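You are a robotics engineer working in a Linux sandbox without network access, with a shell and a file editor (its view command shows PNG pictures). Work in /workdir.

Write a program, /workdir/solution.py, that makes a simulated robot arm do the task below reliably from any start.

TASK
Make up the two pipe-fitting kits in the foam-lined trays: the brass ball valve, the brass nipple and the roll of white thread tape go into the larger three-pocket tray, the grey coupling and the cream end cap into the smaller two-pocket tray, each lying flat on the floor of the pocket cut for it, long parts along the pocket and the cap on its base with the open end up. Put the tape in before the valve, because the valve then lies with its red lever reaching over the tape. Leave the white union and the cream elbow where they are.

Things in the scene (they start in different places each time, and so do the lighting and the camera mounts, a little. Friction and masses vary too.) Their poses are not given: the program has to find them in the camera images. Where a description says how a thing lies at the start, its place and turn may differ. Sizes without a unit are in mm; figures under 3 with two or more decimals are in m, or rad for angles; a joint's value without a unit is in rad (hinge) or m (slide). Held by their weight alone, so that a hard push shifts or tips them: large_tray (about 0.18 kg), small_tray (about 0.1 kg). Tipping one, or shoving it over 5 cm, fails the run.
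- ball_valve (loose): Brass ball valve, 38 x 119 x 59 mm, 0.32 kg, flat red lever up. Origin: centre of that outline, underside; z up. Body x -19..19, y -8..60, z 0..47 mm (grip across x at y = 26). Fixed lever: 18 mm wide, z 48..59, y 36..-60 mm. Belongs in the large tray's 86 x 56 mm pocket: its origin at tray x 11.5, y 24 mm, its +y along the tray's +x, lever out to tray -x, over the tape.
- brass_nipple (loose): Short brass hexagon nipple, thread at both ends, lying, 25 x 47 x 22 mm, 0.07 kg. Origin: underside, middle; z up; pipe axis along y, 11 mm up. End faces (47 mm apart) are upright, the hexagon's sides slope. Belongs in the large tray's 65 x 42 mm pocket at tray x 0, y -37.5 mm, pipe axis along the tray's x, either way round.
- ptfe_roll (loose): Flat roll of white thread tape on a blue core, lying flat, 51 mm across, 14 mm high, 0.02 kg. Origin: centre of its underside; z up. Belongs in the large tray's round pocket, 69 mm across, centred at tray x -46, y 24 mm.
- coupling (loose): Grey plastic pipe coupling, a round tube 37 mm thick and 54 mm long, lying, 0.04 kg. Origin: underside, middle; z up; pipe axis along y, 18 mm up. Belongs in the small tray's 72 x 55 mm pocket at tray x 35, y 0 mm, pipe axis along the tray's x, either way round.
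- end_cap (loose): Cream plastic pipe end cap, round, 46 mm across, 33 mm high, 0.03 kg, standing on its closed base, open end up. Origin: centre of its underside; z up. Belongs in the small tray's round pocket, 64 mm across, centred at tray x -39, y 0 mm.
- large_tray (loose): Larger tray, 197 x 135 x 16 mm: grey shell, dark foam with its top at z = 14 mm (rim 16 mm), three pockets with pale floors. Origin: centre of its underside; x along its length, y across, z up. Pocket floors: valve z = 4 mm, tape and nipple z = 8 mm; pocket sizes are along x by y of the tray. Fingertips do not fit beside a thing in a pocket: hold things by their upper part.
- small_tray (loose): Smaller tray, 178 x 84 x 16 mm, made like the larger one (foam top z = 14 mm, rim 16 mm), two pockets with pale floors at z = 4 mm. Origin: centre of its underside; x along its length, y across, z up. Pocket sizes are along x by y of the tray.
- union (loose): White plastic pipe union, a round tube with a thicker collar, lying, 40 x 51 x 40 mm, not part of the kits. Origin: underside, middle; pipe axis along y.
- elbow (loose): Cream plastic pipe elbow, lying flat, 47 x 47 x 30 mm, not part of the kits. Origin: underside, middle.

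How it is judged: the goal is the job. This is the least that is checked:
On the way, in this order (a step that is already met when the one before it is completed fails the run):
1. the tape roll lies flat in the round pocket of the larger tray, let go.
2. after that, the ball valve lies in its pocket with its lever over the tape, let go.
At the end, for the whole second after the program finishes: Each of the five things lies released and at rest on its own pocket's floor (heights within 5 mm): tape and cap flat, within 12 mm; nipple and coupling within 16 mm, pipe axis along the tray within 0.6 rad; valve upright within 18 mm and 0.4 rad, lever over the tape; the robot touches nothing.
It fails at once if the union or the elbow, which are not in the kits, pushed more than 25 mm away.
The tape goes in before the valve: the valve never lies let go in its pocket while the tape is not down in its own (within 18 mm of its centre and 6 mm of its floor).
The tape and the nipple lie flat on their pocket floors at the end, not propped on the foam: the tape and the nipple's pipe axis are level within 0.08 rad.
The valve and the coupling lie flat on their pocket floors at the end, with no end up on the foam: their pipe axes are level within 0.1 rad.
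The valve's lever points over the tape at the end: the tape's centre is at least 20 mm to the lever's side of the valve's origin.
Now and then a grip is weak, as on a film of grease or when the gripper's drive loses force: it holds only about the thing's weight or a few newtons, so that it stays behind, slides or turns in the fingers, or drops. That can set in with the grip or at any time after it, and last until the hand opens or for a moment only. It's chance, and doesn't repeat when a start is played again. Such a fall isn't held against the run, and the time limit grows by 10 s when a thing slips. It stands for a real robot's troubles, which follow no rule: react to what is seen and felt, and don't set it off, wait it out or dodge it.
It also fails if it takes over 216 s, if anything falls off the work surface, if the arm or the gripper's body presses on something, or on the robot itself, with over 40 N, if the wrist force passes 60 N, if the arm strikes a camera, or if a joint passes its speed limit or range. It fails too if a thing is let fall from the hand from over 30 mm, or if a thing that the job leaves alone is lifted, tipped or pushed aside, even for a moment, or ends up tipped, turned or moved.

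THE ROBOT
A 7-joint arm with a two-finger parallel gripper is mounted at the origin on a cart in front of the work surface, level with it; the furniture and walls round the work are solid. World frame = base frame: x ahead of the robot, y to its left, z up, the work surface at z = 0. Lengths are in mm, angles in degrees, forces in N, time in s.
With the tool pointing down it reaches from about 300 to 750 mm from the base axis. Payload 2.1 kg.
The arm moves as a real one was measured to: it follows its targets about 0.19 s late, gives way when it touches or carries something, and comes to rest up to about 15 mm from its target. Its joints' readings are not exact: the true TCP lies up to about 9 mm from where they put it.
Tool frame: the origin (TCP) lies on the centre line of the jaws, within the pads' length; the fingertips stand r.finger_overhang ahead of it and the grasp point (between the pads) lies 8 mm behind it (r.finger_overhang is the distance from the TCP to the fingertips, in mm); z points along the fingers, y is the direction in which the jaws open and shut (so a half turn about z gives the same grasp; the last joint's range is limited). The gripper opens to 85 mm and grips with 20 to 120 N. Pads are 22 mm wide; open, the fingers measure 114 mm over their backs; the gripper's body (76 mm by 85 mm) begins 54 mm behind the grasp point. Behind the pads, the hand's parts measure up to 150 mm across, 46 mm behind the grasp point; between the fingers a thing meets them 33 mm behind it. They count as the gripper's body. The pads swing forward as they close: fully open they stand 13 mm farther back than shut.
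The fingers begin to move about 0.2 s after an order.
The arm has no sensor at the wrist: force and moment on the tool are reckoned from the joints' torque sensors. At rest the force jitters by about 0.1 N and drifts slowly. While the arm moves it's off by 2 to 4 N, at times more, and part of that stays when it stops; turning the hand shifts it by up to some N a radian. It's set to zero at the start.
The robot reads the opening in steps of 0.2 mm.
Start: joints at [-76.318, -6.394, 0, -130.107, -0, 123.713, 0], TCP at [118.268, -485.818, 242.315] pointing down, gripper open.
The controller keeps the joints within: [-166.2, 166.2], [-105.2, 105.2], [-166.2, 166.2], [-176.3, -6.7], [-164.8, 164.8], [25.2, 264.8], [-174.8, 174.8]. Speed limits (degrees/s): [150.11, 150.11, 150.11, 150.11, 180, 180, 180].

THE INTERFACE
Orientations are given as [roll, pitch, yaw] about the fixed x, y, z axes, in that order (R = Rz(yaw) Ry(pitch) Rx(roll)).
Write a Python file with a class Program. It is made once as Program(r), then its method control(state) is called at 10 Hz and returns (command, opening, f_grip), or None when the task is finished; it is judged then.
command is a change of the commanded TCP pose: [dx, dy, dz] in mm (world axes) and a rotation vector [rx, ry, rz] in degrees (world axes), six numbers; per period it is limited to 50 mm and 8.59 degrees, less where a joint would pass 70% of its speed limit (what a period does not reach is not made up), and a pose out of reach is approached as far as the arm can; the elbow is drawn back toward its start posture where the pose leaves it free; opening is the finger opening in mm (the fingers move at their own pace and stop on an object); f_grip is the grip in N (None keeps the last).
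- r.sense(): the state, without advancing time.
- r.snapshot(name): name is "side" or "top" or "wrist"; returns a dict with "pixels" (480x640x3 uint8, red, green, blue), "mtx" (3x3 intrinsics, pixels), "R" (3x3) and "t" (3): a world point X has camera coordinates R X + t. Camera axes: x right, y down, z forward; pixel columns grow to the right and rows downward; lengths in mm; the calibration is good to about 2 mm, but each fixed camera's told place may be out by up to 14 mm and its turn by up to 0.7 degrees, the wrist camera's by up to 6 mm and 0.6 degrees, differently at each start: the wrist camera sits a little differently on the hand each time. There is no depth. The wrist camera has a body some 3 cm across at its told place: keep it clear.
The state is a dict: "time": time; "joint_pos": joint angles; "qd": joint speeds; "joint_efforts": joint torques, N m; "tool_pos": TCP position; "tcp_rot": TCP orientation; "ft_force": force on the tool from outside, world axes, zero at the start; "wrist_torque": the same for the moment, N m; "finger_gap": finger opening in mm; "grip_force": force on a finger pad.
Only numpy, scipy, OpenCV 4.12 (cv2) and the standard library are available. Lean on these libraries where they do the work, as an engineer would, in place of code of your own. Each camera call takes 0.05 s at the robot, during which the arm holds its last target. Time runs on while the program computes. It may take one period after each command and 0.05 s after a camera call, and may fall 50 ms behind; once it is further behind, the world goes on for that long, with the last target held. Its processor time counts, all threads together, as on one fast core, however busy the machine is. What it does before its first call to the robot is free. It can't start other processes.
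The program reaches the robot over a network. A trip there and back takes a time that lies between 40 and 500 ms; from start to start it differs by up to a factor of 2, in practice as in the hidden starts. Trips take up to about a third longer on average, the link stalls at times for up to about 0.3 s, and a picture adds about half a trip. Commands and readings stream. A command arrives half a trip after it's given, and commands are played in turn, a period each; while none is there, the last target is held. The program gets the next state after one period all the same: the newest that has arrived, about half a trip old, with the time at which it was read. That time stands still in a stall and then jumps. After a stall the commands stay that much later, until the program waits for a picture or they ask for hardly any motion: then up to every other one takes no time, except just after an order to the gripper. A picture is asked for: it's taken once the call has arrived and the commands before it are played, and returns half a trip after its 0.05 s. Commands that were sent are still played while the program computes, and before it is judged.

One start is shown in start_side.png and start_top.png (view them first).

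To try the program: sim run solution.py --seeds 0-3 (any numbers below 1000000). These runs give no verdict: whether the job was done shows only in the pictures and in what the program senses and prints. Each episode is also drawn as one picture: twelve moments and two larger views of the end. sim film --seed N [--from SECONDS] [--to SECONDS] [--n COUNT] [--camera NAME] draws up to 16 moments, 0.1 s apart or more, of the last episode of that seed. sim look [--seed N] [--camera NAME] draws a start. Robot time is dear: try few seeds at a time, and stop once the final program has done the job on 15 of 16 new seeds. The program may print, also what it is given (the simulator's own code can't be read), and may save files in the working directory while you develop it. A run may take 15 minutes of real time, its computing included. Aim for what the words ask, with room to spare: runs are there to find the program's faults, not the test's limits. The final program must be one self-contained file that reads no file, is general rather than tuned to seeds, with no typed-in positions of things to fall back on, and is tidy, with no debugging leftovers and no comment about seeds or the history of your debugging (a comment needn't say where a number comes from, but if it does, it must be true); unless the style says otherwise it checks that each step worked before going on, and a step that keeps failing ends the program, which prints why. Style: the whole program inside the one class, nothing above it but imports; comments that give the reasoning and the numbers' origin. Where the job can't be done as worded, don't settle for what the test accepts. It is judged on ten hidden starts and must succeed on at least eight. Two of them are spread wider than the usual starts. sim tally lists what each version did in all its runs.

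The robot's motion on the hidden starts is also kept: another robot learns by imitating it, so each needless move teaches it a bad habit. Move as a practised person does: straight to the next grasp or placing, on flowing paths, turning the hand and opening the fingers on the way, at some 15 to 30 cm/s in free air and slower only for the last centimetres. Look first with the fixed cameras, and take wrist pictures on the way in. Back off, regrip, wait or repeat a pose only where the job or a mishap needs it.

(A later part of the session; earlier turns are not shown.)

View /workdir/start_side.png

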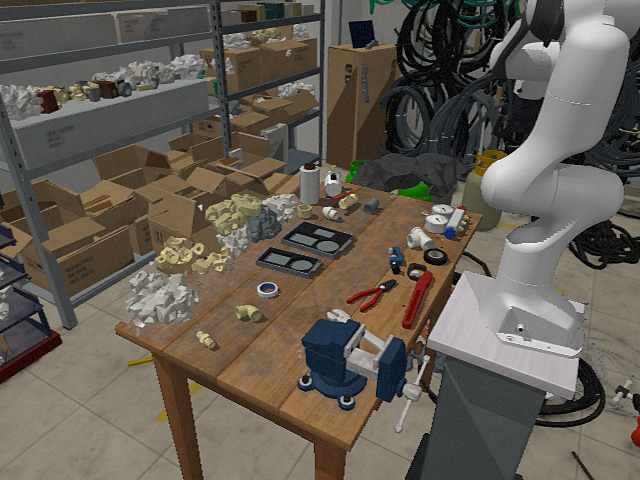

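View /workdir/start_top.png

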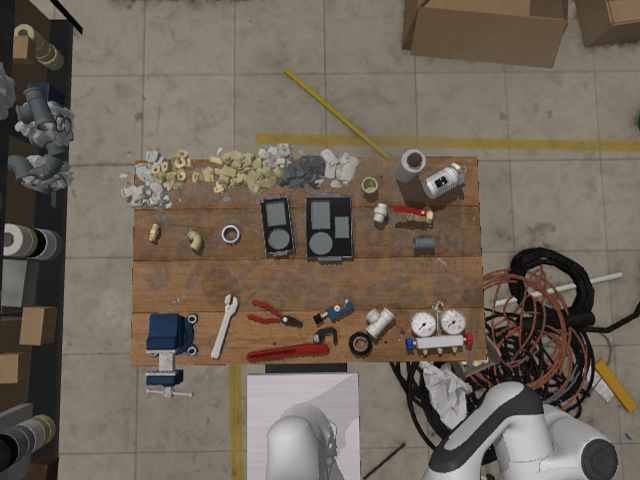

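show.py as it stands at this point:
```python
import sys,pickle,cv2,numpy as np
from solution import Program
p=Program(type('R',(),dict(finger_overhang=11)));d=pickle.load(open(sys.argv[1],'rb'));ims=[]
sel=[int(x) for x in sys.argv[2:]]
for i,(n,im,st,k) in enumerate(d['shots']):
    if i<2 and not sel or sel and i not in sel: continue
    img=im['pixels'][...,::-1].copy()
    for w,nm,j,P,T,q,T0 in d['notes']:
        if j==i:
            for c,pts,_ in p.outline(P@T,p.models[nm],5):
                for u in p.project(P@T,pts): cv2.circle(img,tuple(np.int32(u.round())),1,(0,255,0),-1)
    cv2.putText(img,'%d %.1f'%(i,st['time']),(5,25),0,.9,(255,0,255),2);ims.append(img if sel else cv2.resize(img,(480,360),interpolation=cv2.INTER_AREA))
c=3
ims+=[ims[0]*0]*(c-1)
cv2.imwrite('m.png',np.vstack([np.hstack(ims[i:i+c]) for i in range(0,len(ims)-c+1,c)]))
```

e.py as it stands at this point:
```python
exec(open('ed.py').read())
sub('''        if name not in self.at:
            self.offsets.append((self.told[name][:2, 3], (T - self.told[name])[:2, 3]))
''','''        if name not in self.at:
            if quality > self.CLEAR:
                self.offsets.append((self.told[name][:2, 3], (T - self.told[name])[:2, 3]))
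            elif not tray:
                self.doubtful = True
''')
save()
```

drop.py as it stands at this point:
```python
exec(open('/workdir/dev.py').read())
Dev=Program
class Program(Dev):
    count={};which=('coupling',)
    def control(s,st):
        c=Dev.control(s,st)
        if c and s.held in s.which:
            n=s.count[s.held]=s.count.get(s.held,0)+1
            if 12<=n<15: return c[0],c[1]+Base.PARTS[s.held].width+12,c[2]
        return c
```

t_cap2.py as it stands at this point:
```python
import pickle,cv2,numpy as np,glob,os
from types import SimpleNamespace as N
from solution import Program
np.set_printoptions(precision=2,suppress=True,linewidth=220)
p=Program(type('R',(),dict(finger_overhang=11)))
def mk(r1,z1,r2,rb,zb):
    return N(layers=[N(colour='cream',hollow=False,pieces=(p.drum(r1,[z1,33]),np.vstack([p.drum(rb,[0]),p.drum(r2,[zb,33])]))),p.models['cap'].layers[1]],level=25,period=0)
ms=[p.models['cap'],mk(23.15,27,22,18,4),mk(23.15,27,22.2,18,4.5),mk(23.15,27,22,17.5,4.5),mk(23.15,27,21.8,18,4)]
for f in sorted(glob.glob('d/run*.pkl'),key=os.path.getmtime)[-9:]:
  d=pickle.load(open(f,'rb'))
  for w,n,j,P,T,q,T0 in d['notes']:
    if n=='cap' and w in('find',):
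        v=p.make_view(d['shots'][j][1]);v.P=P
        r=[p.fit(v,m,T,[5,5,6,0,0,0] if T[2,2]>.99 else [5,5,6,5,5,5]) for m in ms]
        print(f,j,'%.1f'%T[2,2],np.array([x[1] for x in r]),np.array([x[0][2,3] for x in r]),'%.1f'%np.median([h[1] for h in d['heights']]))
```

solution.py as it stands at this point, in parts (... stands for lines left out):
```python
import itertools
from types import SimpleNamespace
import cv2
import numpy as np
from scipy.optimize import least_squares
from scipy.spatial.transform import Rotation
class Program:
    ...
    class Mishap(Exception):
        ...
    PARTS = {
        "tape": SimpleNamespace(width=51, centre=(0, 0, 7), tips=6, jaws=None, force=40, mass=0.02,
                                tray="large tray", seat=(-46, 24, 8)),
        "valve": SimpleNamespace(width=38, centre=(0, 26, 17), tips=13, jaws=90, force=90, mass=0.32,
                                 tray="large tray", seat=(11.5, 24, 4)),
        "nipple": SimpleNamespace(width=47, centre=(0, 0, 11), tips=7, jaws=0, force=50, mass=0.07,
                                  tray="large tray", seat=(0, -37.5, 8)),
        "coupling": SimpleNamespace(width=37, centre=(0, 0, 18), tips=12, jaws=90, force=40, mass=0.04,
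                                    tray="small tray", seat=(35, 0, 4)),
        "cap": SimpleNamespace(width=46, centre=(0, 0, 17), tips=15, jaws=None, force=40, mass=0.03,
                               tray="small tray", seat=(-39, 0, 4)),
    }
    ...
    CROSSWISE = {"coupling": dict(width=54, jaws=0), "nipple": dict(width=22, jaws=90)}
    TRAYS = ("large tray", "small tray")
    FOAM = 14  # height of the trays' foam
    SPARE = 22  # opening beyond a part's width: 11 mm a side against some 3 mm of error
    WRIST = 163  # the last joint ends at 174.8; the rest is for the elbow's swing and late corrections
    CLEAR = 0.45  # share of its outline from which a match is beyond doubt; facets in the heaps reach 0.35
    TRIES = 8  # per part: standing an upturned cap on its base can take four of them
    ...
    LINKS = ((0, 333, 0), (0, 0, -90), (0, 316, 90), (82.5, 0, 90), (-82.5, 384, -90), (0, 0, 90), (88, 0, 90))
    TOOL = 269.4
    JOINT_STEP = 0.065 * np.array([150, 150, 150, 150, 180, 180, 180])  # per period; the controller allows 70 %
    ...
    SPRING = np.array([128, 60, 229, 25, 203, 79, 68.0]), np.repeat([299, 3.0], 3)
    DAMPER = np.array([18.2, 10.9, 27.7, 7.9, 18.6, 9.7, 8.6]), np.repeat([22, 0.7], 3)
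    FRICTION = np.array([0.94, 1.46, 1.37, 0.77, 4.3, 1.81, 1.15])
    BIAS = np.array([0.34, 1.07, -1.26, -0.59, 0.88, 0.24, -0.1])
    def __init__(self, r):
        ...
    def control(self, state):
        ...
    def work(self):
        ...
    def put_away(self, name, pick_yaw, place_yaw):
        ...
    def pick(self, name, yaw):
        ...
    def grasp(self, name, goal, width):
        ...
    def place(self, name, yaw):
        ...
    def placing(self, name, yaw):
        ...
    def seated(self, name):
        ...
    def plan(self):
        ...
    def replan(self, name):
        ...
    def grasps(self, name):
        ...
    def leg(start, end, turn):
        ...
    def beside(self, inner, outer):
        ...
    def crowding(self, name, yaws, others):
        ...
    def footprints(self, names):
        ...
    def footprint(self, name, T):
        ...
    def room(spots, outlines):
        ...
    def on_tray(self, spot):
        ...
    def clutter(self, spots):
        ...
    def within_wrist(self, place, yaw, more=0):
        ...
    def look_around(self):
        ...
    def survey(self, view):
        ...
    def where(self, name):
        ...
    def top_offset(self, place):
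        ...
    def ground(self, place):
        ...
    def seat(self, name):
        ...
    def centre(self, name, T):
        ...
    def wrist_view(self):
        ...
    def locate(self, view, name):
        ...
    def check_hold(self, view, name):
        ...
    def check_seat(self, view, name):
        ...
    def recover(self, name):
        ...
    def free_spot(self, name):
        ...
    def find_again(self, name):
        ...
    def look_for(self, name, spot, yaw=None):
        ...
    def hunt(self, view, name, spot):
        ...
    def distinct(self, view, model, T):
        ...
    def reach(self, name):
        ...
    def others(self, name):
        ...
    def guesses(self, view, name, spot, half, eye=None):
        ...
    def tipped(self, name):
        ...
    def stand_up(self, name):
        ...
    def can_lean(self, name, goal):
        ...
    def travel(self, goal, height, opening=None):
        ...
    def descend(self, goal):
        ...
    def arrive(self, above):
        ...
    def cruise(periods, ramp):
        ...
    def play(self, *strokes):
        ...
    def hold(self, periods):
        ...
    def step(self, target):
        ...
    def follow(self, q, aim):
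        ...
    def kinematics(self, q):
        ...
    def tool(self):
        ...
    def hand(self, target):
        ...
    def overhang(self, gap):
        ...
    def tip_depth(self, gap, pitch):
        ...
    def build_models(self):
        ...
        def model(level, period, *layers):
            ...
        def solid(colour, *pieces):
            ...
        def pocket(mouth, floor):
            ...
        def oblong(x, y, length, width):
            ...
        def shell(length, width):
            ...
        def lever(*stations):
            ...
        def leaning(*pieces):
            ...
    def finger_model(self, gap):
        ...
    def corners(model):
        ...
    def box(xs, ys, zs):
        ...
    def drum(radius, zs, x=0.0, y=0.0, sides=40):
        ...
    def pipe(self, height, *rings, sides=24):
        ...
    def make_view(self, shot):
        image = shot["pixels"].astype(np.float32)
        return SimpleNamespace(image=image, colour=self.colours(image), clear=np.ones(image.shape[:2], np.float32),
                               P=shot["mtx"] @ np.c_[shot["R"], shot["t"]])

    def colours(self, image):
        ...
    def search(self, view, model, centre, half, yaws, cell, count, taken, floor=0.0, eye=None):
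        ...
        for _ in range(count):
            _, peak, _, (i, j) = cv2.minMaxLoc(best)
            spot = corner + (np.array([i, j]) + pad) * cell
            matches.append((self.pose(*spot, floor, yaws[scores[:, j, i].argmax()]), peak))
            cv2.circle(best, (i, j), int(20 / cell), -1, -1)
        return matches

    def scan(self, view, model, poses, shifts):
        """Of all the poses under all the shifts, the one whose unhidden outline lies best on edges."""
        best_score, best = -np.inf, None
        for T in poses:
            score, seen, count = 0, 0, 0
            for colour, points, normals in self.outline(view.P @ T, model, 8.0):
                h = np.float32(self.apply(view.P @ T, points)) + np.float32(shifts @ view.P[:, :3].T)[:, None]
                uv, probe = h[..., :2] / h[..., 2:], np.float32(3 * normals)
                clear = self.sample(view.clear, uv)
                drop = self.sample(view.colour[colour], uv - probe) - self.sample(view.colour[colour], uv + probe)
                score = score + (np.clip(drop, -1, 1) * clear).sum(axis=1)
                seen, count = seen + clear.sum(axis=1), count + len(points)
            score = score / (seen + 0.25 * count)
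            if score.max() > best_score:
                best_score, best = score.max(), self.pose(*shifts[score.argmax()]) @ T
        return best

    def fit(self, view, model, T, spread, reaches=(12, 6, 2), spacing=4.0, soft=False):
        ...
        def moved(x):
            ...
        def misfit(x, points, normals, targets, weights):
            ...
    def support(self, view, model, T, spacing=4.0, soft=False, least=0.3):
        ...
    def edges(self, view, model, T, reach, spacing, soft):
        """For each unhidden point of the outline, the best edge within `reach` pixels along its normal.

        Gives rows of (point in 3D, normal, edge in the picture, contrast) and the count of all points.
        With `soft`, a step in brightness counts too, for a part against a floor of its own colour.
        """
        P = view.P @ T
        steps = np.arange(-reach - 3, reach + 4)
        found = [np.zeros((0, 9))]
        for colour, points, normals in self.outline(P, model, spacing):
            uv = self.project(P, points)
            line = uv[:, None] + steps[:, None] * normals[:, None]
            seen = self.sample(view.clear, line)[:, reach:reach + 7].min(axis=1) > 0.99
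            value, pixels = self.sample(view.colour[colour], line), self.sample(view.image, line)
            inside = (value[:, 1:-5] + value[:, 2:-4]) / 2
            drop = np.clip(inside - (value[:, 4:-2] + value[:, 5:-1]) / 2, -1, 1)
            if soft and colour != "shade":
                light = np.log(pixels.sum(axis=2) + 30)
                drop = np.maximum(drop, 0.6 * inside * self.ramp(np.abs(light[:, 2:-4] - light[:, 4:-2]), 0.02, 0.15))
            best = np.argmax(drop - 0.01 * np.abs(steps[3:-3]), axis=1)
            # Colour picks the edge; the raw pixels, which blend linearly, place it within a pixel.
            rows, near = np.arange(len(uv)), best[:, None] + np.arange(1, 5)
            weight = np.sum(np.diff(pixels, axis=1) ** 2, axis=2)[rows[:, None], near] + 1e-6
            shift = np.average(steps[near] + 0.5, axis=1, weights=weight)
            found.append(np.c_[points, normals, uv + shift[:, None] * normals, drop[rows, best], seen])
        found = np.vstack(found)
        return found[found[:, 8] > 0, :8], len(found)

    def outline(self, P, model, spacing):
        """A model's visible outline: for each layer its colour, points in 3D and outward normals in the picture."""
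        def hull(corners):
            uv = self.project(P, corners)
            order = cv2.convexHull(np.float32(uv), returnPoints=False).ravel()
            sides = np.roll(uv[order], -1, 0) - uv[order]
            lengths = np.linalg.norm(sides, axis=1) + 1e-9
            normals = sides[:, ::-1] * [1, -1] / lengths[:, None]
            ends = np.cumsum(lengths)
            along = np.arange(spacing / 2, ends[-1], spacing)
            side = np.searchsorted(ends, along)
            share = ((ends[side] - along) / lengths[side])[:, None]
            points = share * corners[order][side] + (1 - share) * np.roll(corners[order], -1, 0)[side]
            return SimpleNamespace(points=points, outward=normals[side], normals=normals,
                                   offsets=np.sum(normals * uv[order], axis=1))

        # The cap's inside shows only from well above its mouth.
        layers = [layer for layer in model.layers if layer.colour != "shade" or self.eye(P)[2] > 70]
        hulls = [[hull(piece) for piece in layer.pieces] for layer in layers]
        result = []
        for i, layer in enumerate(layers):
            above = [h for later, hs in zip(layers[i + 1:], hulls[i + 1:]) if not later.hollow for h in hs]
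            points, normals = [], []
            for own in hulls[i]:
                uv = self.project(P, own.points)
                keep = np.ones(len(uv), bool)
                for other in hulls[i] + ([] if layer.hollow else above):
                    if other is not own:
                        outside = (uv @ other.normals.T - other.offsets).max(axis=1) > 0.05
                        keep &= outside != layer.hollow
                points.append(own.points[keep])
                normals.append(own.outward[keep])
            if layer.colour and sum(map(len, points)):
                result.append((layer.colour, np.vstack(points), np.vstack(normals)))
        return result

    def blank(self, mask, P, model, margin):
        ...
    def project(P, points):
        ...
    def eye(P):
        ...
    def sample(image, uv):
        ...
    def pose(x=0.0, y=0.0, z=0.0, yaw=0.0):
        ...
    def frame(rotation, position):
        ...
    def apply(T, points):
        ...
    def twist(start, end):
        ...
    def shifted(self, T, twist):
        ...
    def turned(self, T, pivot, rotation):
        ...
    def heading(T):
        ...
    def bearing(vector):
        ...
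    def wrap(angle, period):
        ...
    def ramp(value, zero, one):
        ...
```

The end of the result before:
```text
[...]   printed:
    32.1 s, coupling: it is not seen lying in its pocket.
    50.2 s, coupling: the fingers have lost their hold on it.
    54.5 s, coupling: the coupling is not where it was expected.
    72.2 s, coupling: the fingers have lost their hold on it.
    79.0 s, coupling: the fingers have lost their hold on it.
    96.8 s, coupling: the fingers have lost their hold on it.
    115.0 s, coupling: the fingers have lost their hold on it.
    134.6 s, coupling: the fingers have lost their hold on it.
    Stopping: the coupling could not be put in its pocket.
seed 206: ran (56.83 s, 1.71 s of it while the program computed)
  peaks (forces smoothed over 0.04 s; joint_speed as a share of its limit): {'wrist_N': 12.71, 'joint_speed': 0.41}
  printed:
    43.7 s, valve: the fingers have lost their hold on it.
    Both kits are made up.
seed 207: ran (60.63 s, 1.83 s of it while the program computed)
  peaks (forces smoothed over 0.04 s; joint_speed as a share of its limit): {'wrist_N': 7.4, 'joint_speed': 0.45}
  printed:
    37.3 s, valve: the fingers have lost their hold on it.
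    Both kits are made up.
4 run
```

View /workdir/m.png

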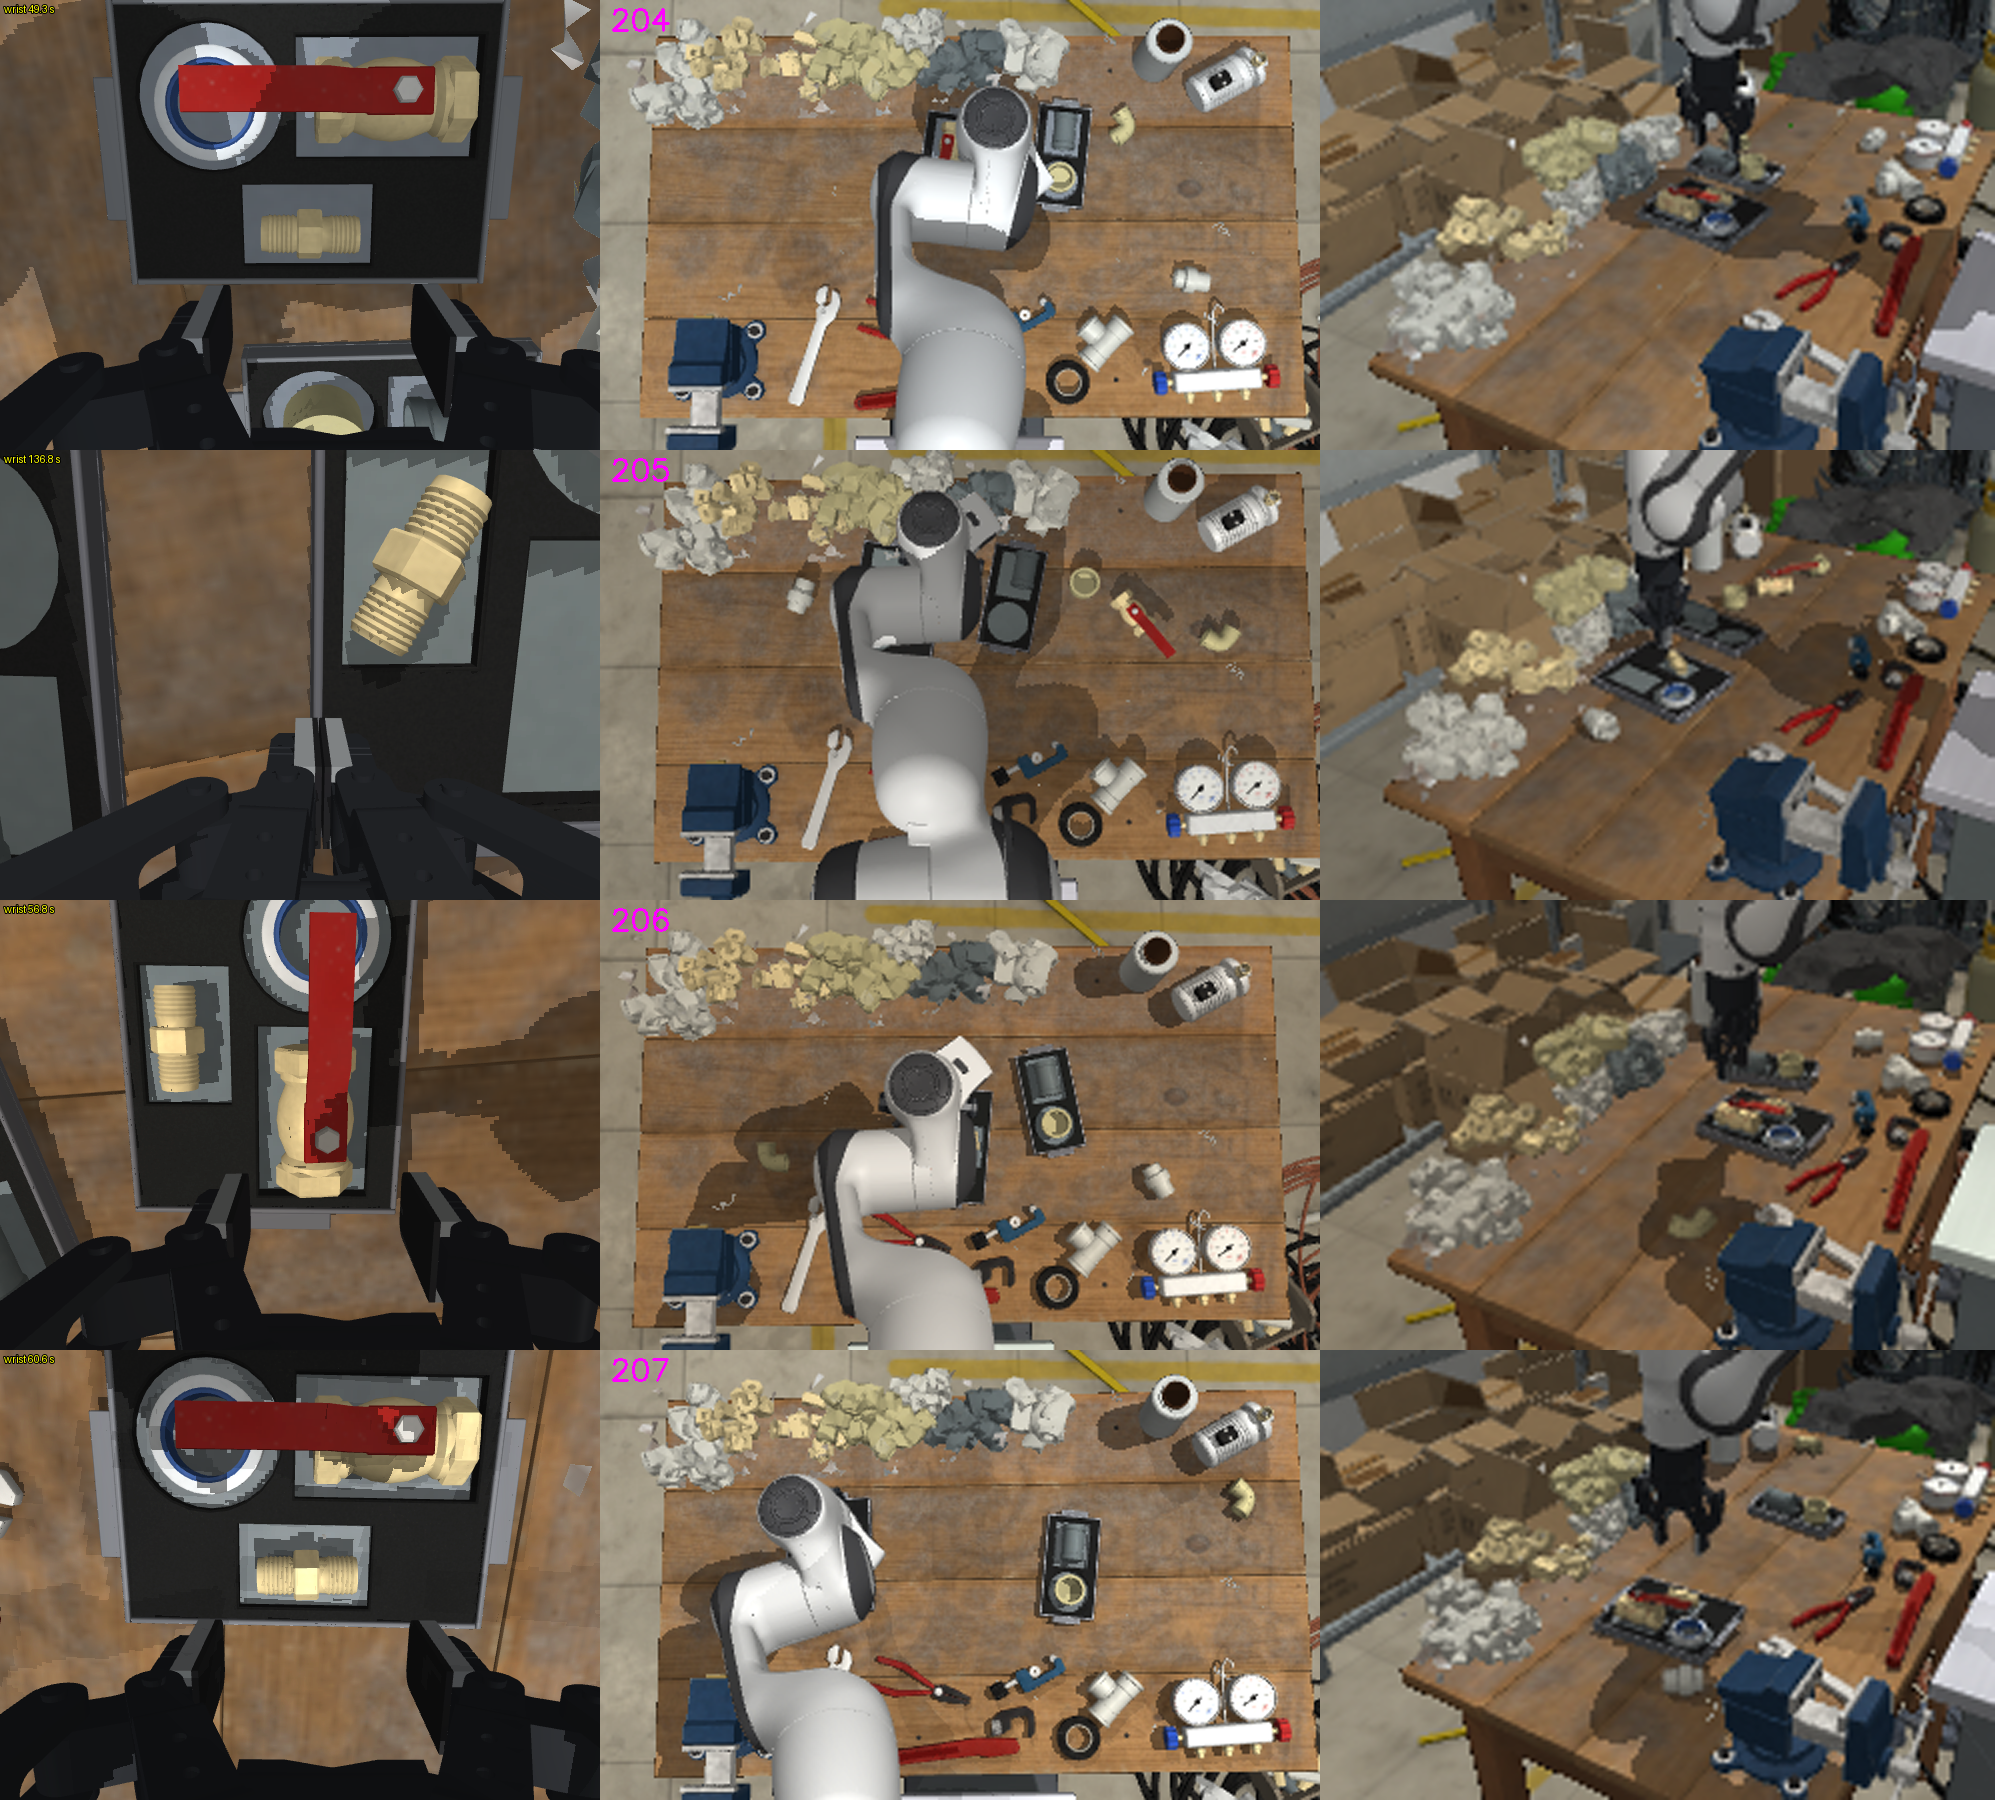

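```bash
cd /workdir && cat > short.py <<'E'
exec(open('/workdir/dev.py').read())
Dev=Program
class Program(Dev):
    def work(s):
        for c in Dev.work(s):
            if s.state['time']>47: return
            yield c
E
sim run short.py --seeds 205 2>&1 | tee o.txt | tail -25; f=$(grep -o 'd/run.*pkl' o.txt); python3 show.py $f 9 10 11 13 14 15
```

View /workdir/m.png

```text
    9.3 #3 hold nipple [-0.1  0.4 17.4] d [-0.6  0.4  1.6 -0.5 -0.   0. ] q 0.71
    9.3 #3 find large tray [569.7  82.9  -1.2] d [ 2.1  0.1 -0.4  0.   0.   0.3] q 0.61
    11.9 #4 seat nipple [563.3  45.8   6.5] d [  -0.8    0.    -0.3    1.7   -0.2 -180. ] q 0.79
    14.7 #5 find tape [474.3 375.4  -1.6] d [ 5.2  1.2 -0.5  0.   0.   0. ] q 0.98
    19.2 #6 hold tape [-2.2 -0.1 13.5] d [ 0.1 -0.   0.3  1.  -0.5  0. ] q 0.79
    19.2 #6 find large tray [570.7  83.4  -1.5] d [ 0.9  0.6 -0.3  0.   0.   0.2] q 0.70
    21.7 #7 seat tape [528.3 112.3   6.7] d [-0.4 -1.6  0.2 -0.5 -0.2 99.2] q 0.78
    24.2 #8 find coupling [559.1 371.6  -1.6] d [ 1.8 -0.3  0.   0.   0.   0.1] q 0.97
    29.4 #9 hold coupling [-3.   1.2 21.4] d [-1.1  1.4  0.3 -4.3 -0.9  0. ] q 0.67
    29.4 #9 find small tray [584.2 -75.1  -1.8] d [-1.2 -2.  -0.4  0.   0.   0.6] q 0.81
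    31.9 #10 seat coupling [620.2 -70.6  10.3] d [ 1.7 11.3  8.2 37.9 -6.3 -0.2] q 0.21
    31.9 s, coupling: it is not seen lying in its pocket.
    34.3 #11 find small tray [584.9 -76.6  -2. ] d [ 0.7 -1.5 -0.2  0.   0.  -0.1] q 0.85
    34.3 #11 hunt coupling [609.1 -90.1   4.5] d [-11.5  -9.5   4.5  -2.7  -4.1  78.9] q 0.27
    39.6 #13 find small tray [584.7 -76.9  -2.1] d [-0.2 -0.3 -0.1  0.   0.   0. ] q 0.86
    39.6 #13 hunt coupling [598.7 -79.1   8.8] d [-34.4   5.5   8.8   4.4   2.7 168.4] q 0.41
    41.7 #14 find small tray [584.9 -76.2  -2.1] d [ 0.3  0.7  0.   0.   0.  -0. ] q 0.84
    41.7 #14 hunt coupling [610.8  10.9  14.5] d [12.8 88.1 14.5 -5.9  0.8 81.6] q 0.41
    43.9 #15 find small tray [584.9 -76.6  -2.2] d [-0.1 -0.4 -0.   0.   0.   0. ] q 0.85
    43.9 #15 hunt coupling [598.1 -78.7   1.7] d [-22.5   1.8   1.7   9.    3.2 168.2] q 0.38
    46.0 #16 hunt coupling [614.4  22.7  19.1] d [ 4.6 10.3 19.1 -2.7 -9.4 81.3] q 0.44
    47.6 #17 find coupling [608.5  28.9  26.1] d [-5.9  6.2  7.1 10.2 -1.2  1.7] q 0.28
    d/run2243639.pkl
seed 205 drawn, picture: /workdir/pics/film_36_205.png
1 run
```

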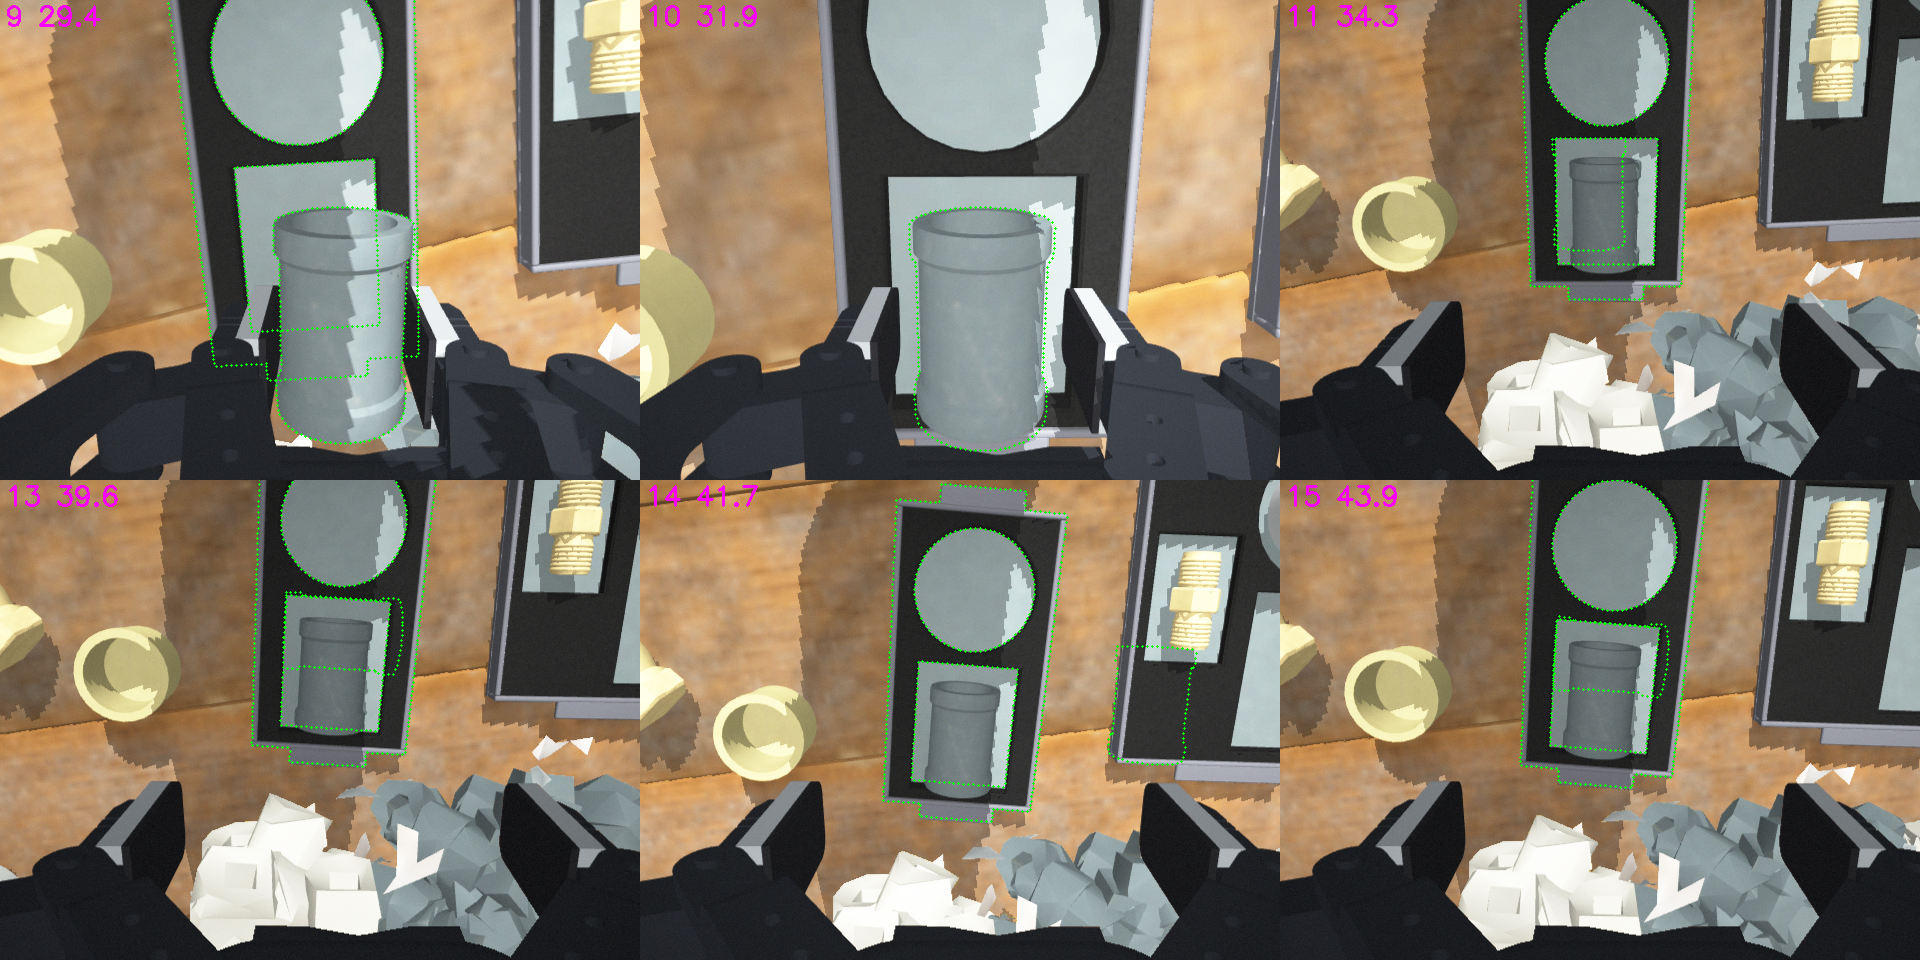

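```bash
cd /workdir && cat > e.py <<'E'
exec(open('ed.py').read())
sub('''    def scan(self, view, model, poses, shifts):''','''    def scan(self, view, model, poses, shifts, soft=False):''')
sub('''                drop = self.sample(view.colour[colour], uv - probe) - self.sample(view.colour[colour], uv + probe)
                score = score + (np.clip(drop, -1, 1) * clear).sum(axis=1)
''','''                inside = self.sample(view.colour[colour], uv - probe)
                drop = np.clip(inside - self.sample(view.colour[colour], uv + probe), -1, 1)
                if soft and colour != "shade":
                    step = self.sample(view.light, uv - probe / 2) - self.sample(view.light, uv + probe / 2)
                    drop = np.maximum(drop, self.soft_edge(inside, step))
                score = score + (drop * clear).sum(axis=1)
''')
sub('''                light = np.log(pixels.sum(axis=2) + 30)
                drop = np.maximum(drop, 0.6 * inside * self.ramp(np.abs(light[:, 2:-4] - light[:, 4:-2]), 0.02, 0.15))
''','''                light = self.sample(view.light, line)
                drop = np.maximum(drop, self.soft_edge(inside, light[:, 2:-4] - light[:, 4:-2]))
''')
sub('''        With `soft`, a step in brightness counts too, for a part against a floor of its own colour.
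''','''        With `soft`, steps in brightness count too.
''')
sub('''    def outline(self, P''','''    def soft_edge(self, inside, step):
        """Against a floor of its own colour, a step of 15 % in brightness counts as 0.6 of an edge."""
        return 0.6 * inside * self.ramp(np.abs(step), 0.02, 0.15)

    def outline(self, P''')
sub('''                               P=shot["mtx"] @ np.c_''','''                               light=cv2.log(cv2.transform(image, np.ones((1, 3))) + 30),
                               P=shot["mtx"] @ np.c_''')
save()
E
python3 e.py
cat > t_s.py <<'E'
import pickle,numpy as np,glob,os,time
from solution import Program
np.set_printoptions(precision=1,suppress=True,linewidth=220)
H=lambda P:np.vstack([P,[0,0,0,1]])
for f in sorted(glob.glob('d/run*.pkl'),key=os.path.getmtime)[-16:]:
  p=Program(type('R',(),dict(finger_overhang=11)));d=pickle.load(open(f,'rb'))
  for w,n,j,P,T,q,T0 in d.get('notes',[]):
    if w=='hold': ih,Ph=T,P
    if w=='seat':
        v=p.make_view(d['shots'][j][1]);v.P=P;tool=np.linalg.inv(H(P))@H(Ph);left=tool@ih;m=p.models[n]
        p.blank(v.clear,Ph,p.finger_model(d['shots'][j][2]['finger_gap']),2)
        def show(r): 
            off=np.linalg.inv(T0)@r[0];sl=np.degrees(np.arcsin(min(1,abs(off[2,1]) if m.period else np.hypot(*off[:2,2]))))
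            return '%.2f %s %.0f'%(r[1],p.centre(n,off)-p.parts[n].centre,sl)
        a=p.fit(v,m,left,[4,4,2,2,2,3],soft=True)
        b=p.fit(v,m,left,[4,4,2,2,2,3],(5,3,2),soft=True)
        t=time.process_time()
        settled=p.pose(*left[:2,3],T0[2,3],p.heading(left));sp=np.arange(-5,5.1,.7)
        S=p.scan(v,m,[left,settled],p.box(sp,sp,[0]),True);c=p.fit(v,m,S,[2,2,1.5,1.5,1.5,3],(3,2),soft=True)
        print(f[-9:-4],'%-8s'%n,'|',show(a),'|',show(b),'|',show(c),'%.2f'%(time.process_time()-t))
E
python3 t_s.py | sort -k2,2 -s
```

```text
99760 cap      | 0.80 [0.1 0.5 0.8] 1 | 0.81 [0.1 0.5 0.8] 1 | 0.81 [0.2 0.5 0.8] 1 0.03
99790 cap      | 0.80 [-0.5  0.4  0.7] 1 | 0.80 [-0.5  0.4  0.7] 1 | 0.80 [-0.5  0.4  0.7] 1 0.03
09899 cap      | 0.81 [0.5 0.  0.7] 1 | 0.81 [0.5 0.  0.7] 1 | 0.81 [0.5 0.  0.7] 1 0.03
10106 cap      | 0.83 [-1.  -0.3  0.4] 1 | 0.83 [-1.  -0.3  0.4] 1 | 0.83 [-1.  -0.3  0.4] 1 0.03
10285 cap      | 0.76 [ 0.2 -1.   0.8] 1 | 0.76 [ 0.2 -1.   0.8] 1 | 0.76 [ 0.2 -1.   0.8] 1 0.03
10804 cap      | 0.62 [1.6 0.4 1.3] 1 | 0.63 [1.6 0.4 1.3] 1 | 0.62 [1.6 0.4 1.3] 1 0.03
13245 cap      | 0.83 [-0.2  0.5  0.9] 1 | 0.83 [-0.2  0.5  0.9] 1 | 0.83 [-0.2  0.6  0.9] 1 0.03
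18400 cap      | 0.82 [0.7 0.1 0.8] 0 | 0.83 [0.7 0.1 0.8] 0 | 0.83 [0.7 0.1 0.8] 0 0.03
22309 cap      | 0.83 [0.6 0.4 1.3] 0 | 0.83 [0.6 0.4 1.3] 0 | 0.83 [0.6 0.4 1.3] 0 0.03
24082 cap      | 0.63 [1.6 0.7 1.4] 1 | 0.63 [1.6 0.7 1.4] 1 | 0.63 [1.6 0.7 1.4] 1 0.02
30162 cap      | 0.81 [0.8 0.2 0.8] 1 | 0.81 [0.8 0.2 0.8] 1 | 0.81 [0.8 0.2 0.8] 1 0.03
36430 cap      | 0.83 [0.1 0.6 0.9] 1 | 0.83 [0.1 0.6 0.9] 1 | 0.83 [0.1 0.6 0.8] 1 0.02
36458 cap      | 0.82 [0.8 0.2 0.8] 1 | 0.82 [0.8 0.2 0.8] 1 | 0.82 [0.8 0.2 0.8] 1 0.03
99760 coupling | 0.60 [0.2 0.3 0.6] 0 | 0.60 [0.2 0.3 0.7] 0 | 0.60 [0.2 0.3 0.6] 0 0.02
99790 coupling | 0.60 [-2.1 -0.1  0.6] 0 | 0.60 [-2.1 -0.2  0.6] 0 | 0.60 [-2.1 -0.1  0.6] 0 0.03
09899 coupling | 0.55 [ 0.2 -0.2  2.4] 1 | 0.57 [0.1 0.2 0.9] 0 | 0.57 [0.1 0.2 0.9] 0 0.03
10106 coupling | 0.58 [-0.3  0.   0.3] 0 | 0.58 [-0.3 -0.   0.3] 0 | 0.58 [-0.3 -0.   0.3] 0 0.03
10285 coupling | 0.53 [-0.2  1.   1. ] 0 | 0.53 [-0.2  1.   1. ] 0 | 0.52 [-0.2  1.   1. ] 0 0.02
10804 coupling | 0.56 [-0.5  0.6  0.8] 1 | 0.56 [-0.5  0.6  0.7] 0 | 0.56 [-0.6  0.6  0.6] 0 0.03
13245 coupling | 0.58 [0.6 0.7 0.5] 0 | 0.58 [0.6 0.7 0.5] 0 | 0.58 [0.6 0.7 0.5] 0 0.03
18400 coupling | 0.87 [-2.7 -0.1 -2.7] 1 | 0.87 [-2.7 -0.1 -2.7] 1 | 0.88 [-2.6 -0.  -2.7] 1 0.03
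22309 coupling | 0.70 [-0.2 -0.5  1.4] 0 | 0.70 [-0.1 -0.4  1.9] 1 | 0.69 [-0.  -0.4  1.9] 1 0.03
24082 coupling | 0.54 [-0.6  0.6  0.7] 0 | 0.54 [-0.7  0.7  0.5] 0 | 0.54 [-0.7  0.7  0.5] 0 0.02
30162 coupling | 0.58 [-1.2 -0.3  0.5] 1 | 0.58 [-1.3 -0.2  0.5] 0 | 0.58 [-1.3 -0.2  0.4] 0 0.03
36430 coupling | 0.60 [-1.3  0.2  0.7] 0 | 0.61 [-1.3  0.2  0.7] 0 | 0.60 [-1.3  0.2  0.6] 0 0.02
36458 coupling | 0.58 [-1.4 -0.2  0.5] 0 | 0.57 [-1.4 -0.3  0.5] 0 | 0.58 [-1.4 -0.3  0.5] 1 0.03
43639 coupling | 0.34 [-0.5 -0.1  4.6] 2 | 0.52 [-0.2  0.5 -0.1] 0 | 0.52 [-0.2  0.5 -0. ] 0 0.03
99760 nipple   | 0.81 [-0.1  1.2  0.6] 1 | 0.80 [-0.2  1.   0.6] 0 | 0.80 [-0.1  1.1  0.6] 1 0.02
99790 nipple   | 0.79 [ 1.  -0.7 -0.1] 0 | 0.79 [ 1.  -0.7 -0.2] 1 | 0.80 [ 1.1 -0.7 -0.1] 1 0.03
09899 nipple   | 0.78 [-0.5 -1.3 -0.2] 0 | 0.79 [-0.6 -1.3 -0.2] 0 | 0.80 [-0.6 -1.5 -0.2] 1 0.02
10106 nipple   | 0.79 [0.4 0.4 0.7] 1 | 0.79 [0.4 0.4 0.7] 1 | 0.79 [0.4 0.5 0.6] 1 0.02
10285 nipple   | 0.76 [ 1.3 -0.9  0.7] 1 | 0.76 [ 1.3 -0.9  0.7] 1 | 0.77 [ 1.3 -0.9  0.6] 0 0.03
18400 nipple   | 0.64 [-2.1  1.3  1.1] 1 | 0.65 [-2.2  1.2  1. ] 2 | 0.66 [-2.1  1.2  1. ] 2 0.02
22309 nipple   | 0.63 [-0.7 -0.5  0.5] 2 | 0.64 [-0.7 -0.5  0.6] 2 | 0.64 [-0.6 -0.5  0.7] 2 0.02
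24082 nipple   | 0.53 [-1.1 -0.1  2.8] 0 | 0.54 [-1.1 -0.2  2.7] 0 | 0.51 [-1.5 -0.   2.2] 1 0.02
36430 nipple   | 0.80 [-0.5  0.3  0.1] 0 | 0.80 [-0.4  0.3  0. ] 0 | 0.80 [-0.4  0.3  0. ] 0 0.02
36458 nipple   | 0.76 [-0.9 -0.8  1.3] 3 | 0.76 [-0.8 -0.7  1. ] 2 | 0.76 [-0.7 -0.6  0.8] 1 0.02
43639 nipple   | 0.79 [ 0.1 -1.  -0.3] 1 | 0.79 [ 0.1 -1.  -0.3] 1 | 0.80 [ 0.1 -1.  -0.3] 2 0.02
99760 tape     | 0.83 [0.7 0.4 0.1] 1 | 0.82 [0.7 0.4 0. ] 1 | 0.82 [0.7 0.4 0. ] 1 0.02
99790 tape     | 0.71 [-0.2 -1.8 -0.4] 1 | 0.72 [-0.2 -1.8 -0.3] 1 | 0.72 [-0.2 -1.8 -0.3] 1 0.03
09899 tape     | 0.67 [-0.5 -1.   0.3] 1 | 0.67 [-0.4 -1.   0.3] 1 | 0.67 [-0.5 -1.   0.3] 1 0.02
10106 tape     | 0.67 [-1.  -0.3  0. ] 1 | 0.67 [-1.  -0.3  0.1] 1 | 0.67 [-1.  -0.3  0.1] 1 0.03
10285 tape     | 0.79 [-0.3 -0.4  0.4] 1 | 0.79 [-0.3 -0.4  0.4] 1 | 0.79 [-0.3 -0.4  0.4] 1 0.03
10804 tape     | 0.76 [ 0.2 -0.2 -0.3] 1 | 0.76 [ 0.2 -0.2 -0.3] 1 | 0.76 [ 0.2 -0.2 -0.3] 1 0.03
13245 tape     | 0.70 [ 0.7 -0.5 -0.2] 0 | 0.70 [ 0.7 -0.5 -0.2] 1 | 0.70 [ 0.7 -0.5 -0.2] 1 0.03
18400 tape     | 0.80 [-0.9  0.6  0.4] 1 | 0.79 [-0.9  0.5  0.4] 1 | 0.80 [-0.9  0.6  0.4] 1 0.03
22309 tape     | 0.80 [-1.   0.8  0.5] 1 | 0.80 [-1.   0.8  0.5] 1 | 0.80 [-1.   0.8  0.5] 1 0.03
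24082 tape     | 0.76 [ 2.3 -0.4  0. ] 1 | 0.76 [ 2.3 -0.5  0.1] 1 | 0.76 [ 2.3 -0.5  0. ] 1 0.02
36430 tape     | 0.79 [-0.8  0.9  0. ] 1 | 0.79 [-0.8  0.9  0. ] 1 | 0.79 [-0.8  0.9  0. ] 1 0.02
36458 tape     | 0.78 [ 0.3 -0.7  0.3] 0 | 0.78 [ 0.3 -0.7  0.3] 0 | 0.78 [ 0.3 -0.7  0.4] 0 0.03
43639 tape     | 0.78 [ 1.6 -0.2  0.2] 0 | 0.78 [ 1.6 -0.2  0.2] 1 | 0.78 [ 1.6 -0.2  0.3] 0 0.03
99760 valve    | 0.71 [-0.2 -1.6  0.5] 1 | 0.71 [-0.2 -1.6  0.6] 1 | 0.71 [-0.2 -1.5  0.6] 1 0.04
99790 valve    | 0.74 [ 3.2  0.1 -2.6] 0 | 0.74 [ 3.2  0.1 -3. ] 0 | 0.55 [ 2.9 -0.5 -1. ] 1 0.05
09899 valve    | 0.71 [ 0.4 -2.3  0.5] 2 | 0.22 [ 0.8 -1.7 -1.5] 0 | 0.67 [ 0.6 -2.  -0.7] 1 0.05
10106 valve    | 0.70 [ 0.3 -1.4  0.7] 1 | 0.69 [ 0.2 -1.4  0.7] 1 | 0.69 [ 0.2 -1.4  0.6] 1 0.04
10285 valve    | 0.77 [-0.9 -0.5 -1. ] 1 | 0.77 [-0.9 -0.5 -0.9] 1 | 0.76 [-0.9 -0.5 -0.8] 1 0.05
13245 valve    | 0.76 [-0.2 -0.6 -0.6] 2 | 0.76 [-0.2 -0.6 -0.5] 2 | 0.76 [-0.2 -0.6 -0.5] 2 0.05
18400 valve    | 0.75 [-1.3 -1.1 -2. ] 0 | 0.75 [-1.3 -1.1 -2.2] 0 | 0.75 [-1.3 -1.1 -2. ] 0 0.05
22309 valve    | 0.74 [-0.2 -1.9  0.8] 2 | 0.74 [-0.2 -1.9  0.8] 2 | 0.69 [ 0.1 -1.2 -1.7] 0 0.05
24082 valve    | 0.69 [ 0.9 -1.3  0.1] 1 | 0.21 [ 1.1 -1.4  0.2] 1 | 0.70 [ 1.  -1.2 -0.4] 1 0.04
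36430 valve    | 0.72 [-2.4  0.9 -1.9] 1 | 0.70 [-2.5  0.  -0.7] 1 | 0.72 [-2.4  1.  -2.1] 1 0.04
36458 valve    | 0.77 [-1.5 -0.4 -0.4] 2 | 0.24 [-1.5 -0.5 -0.1] 2 | 0.77 [-1.5 -0.4 -0.4] 2 0.05
```

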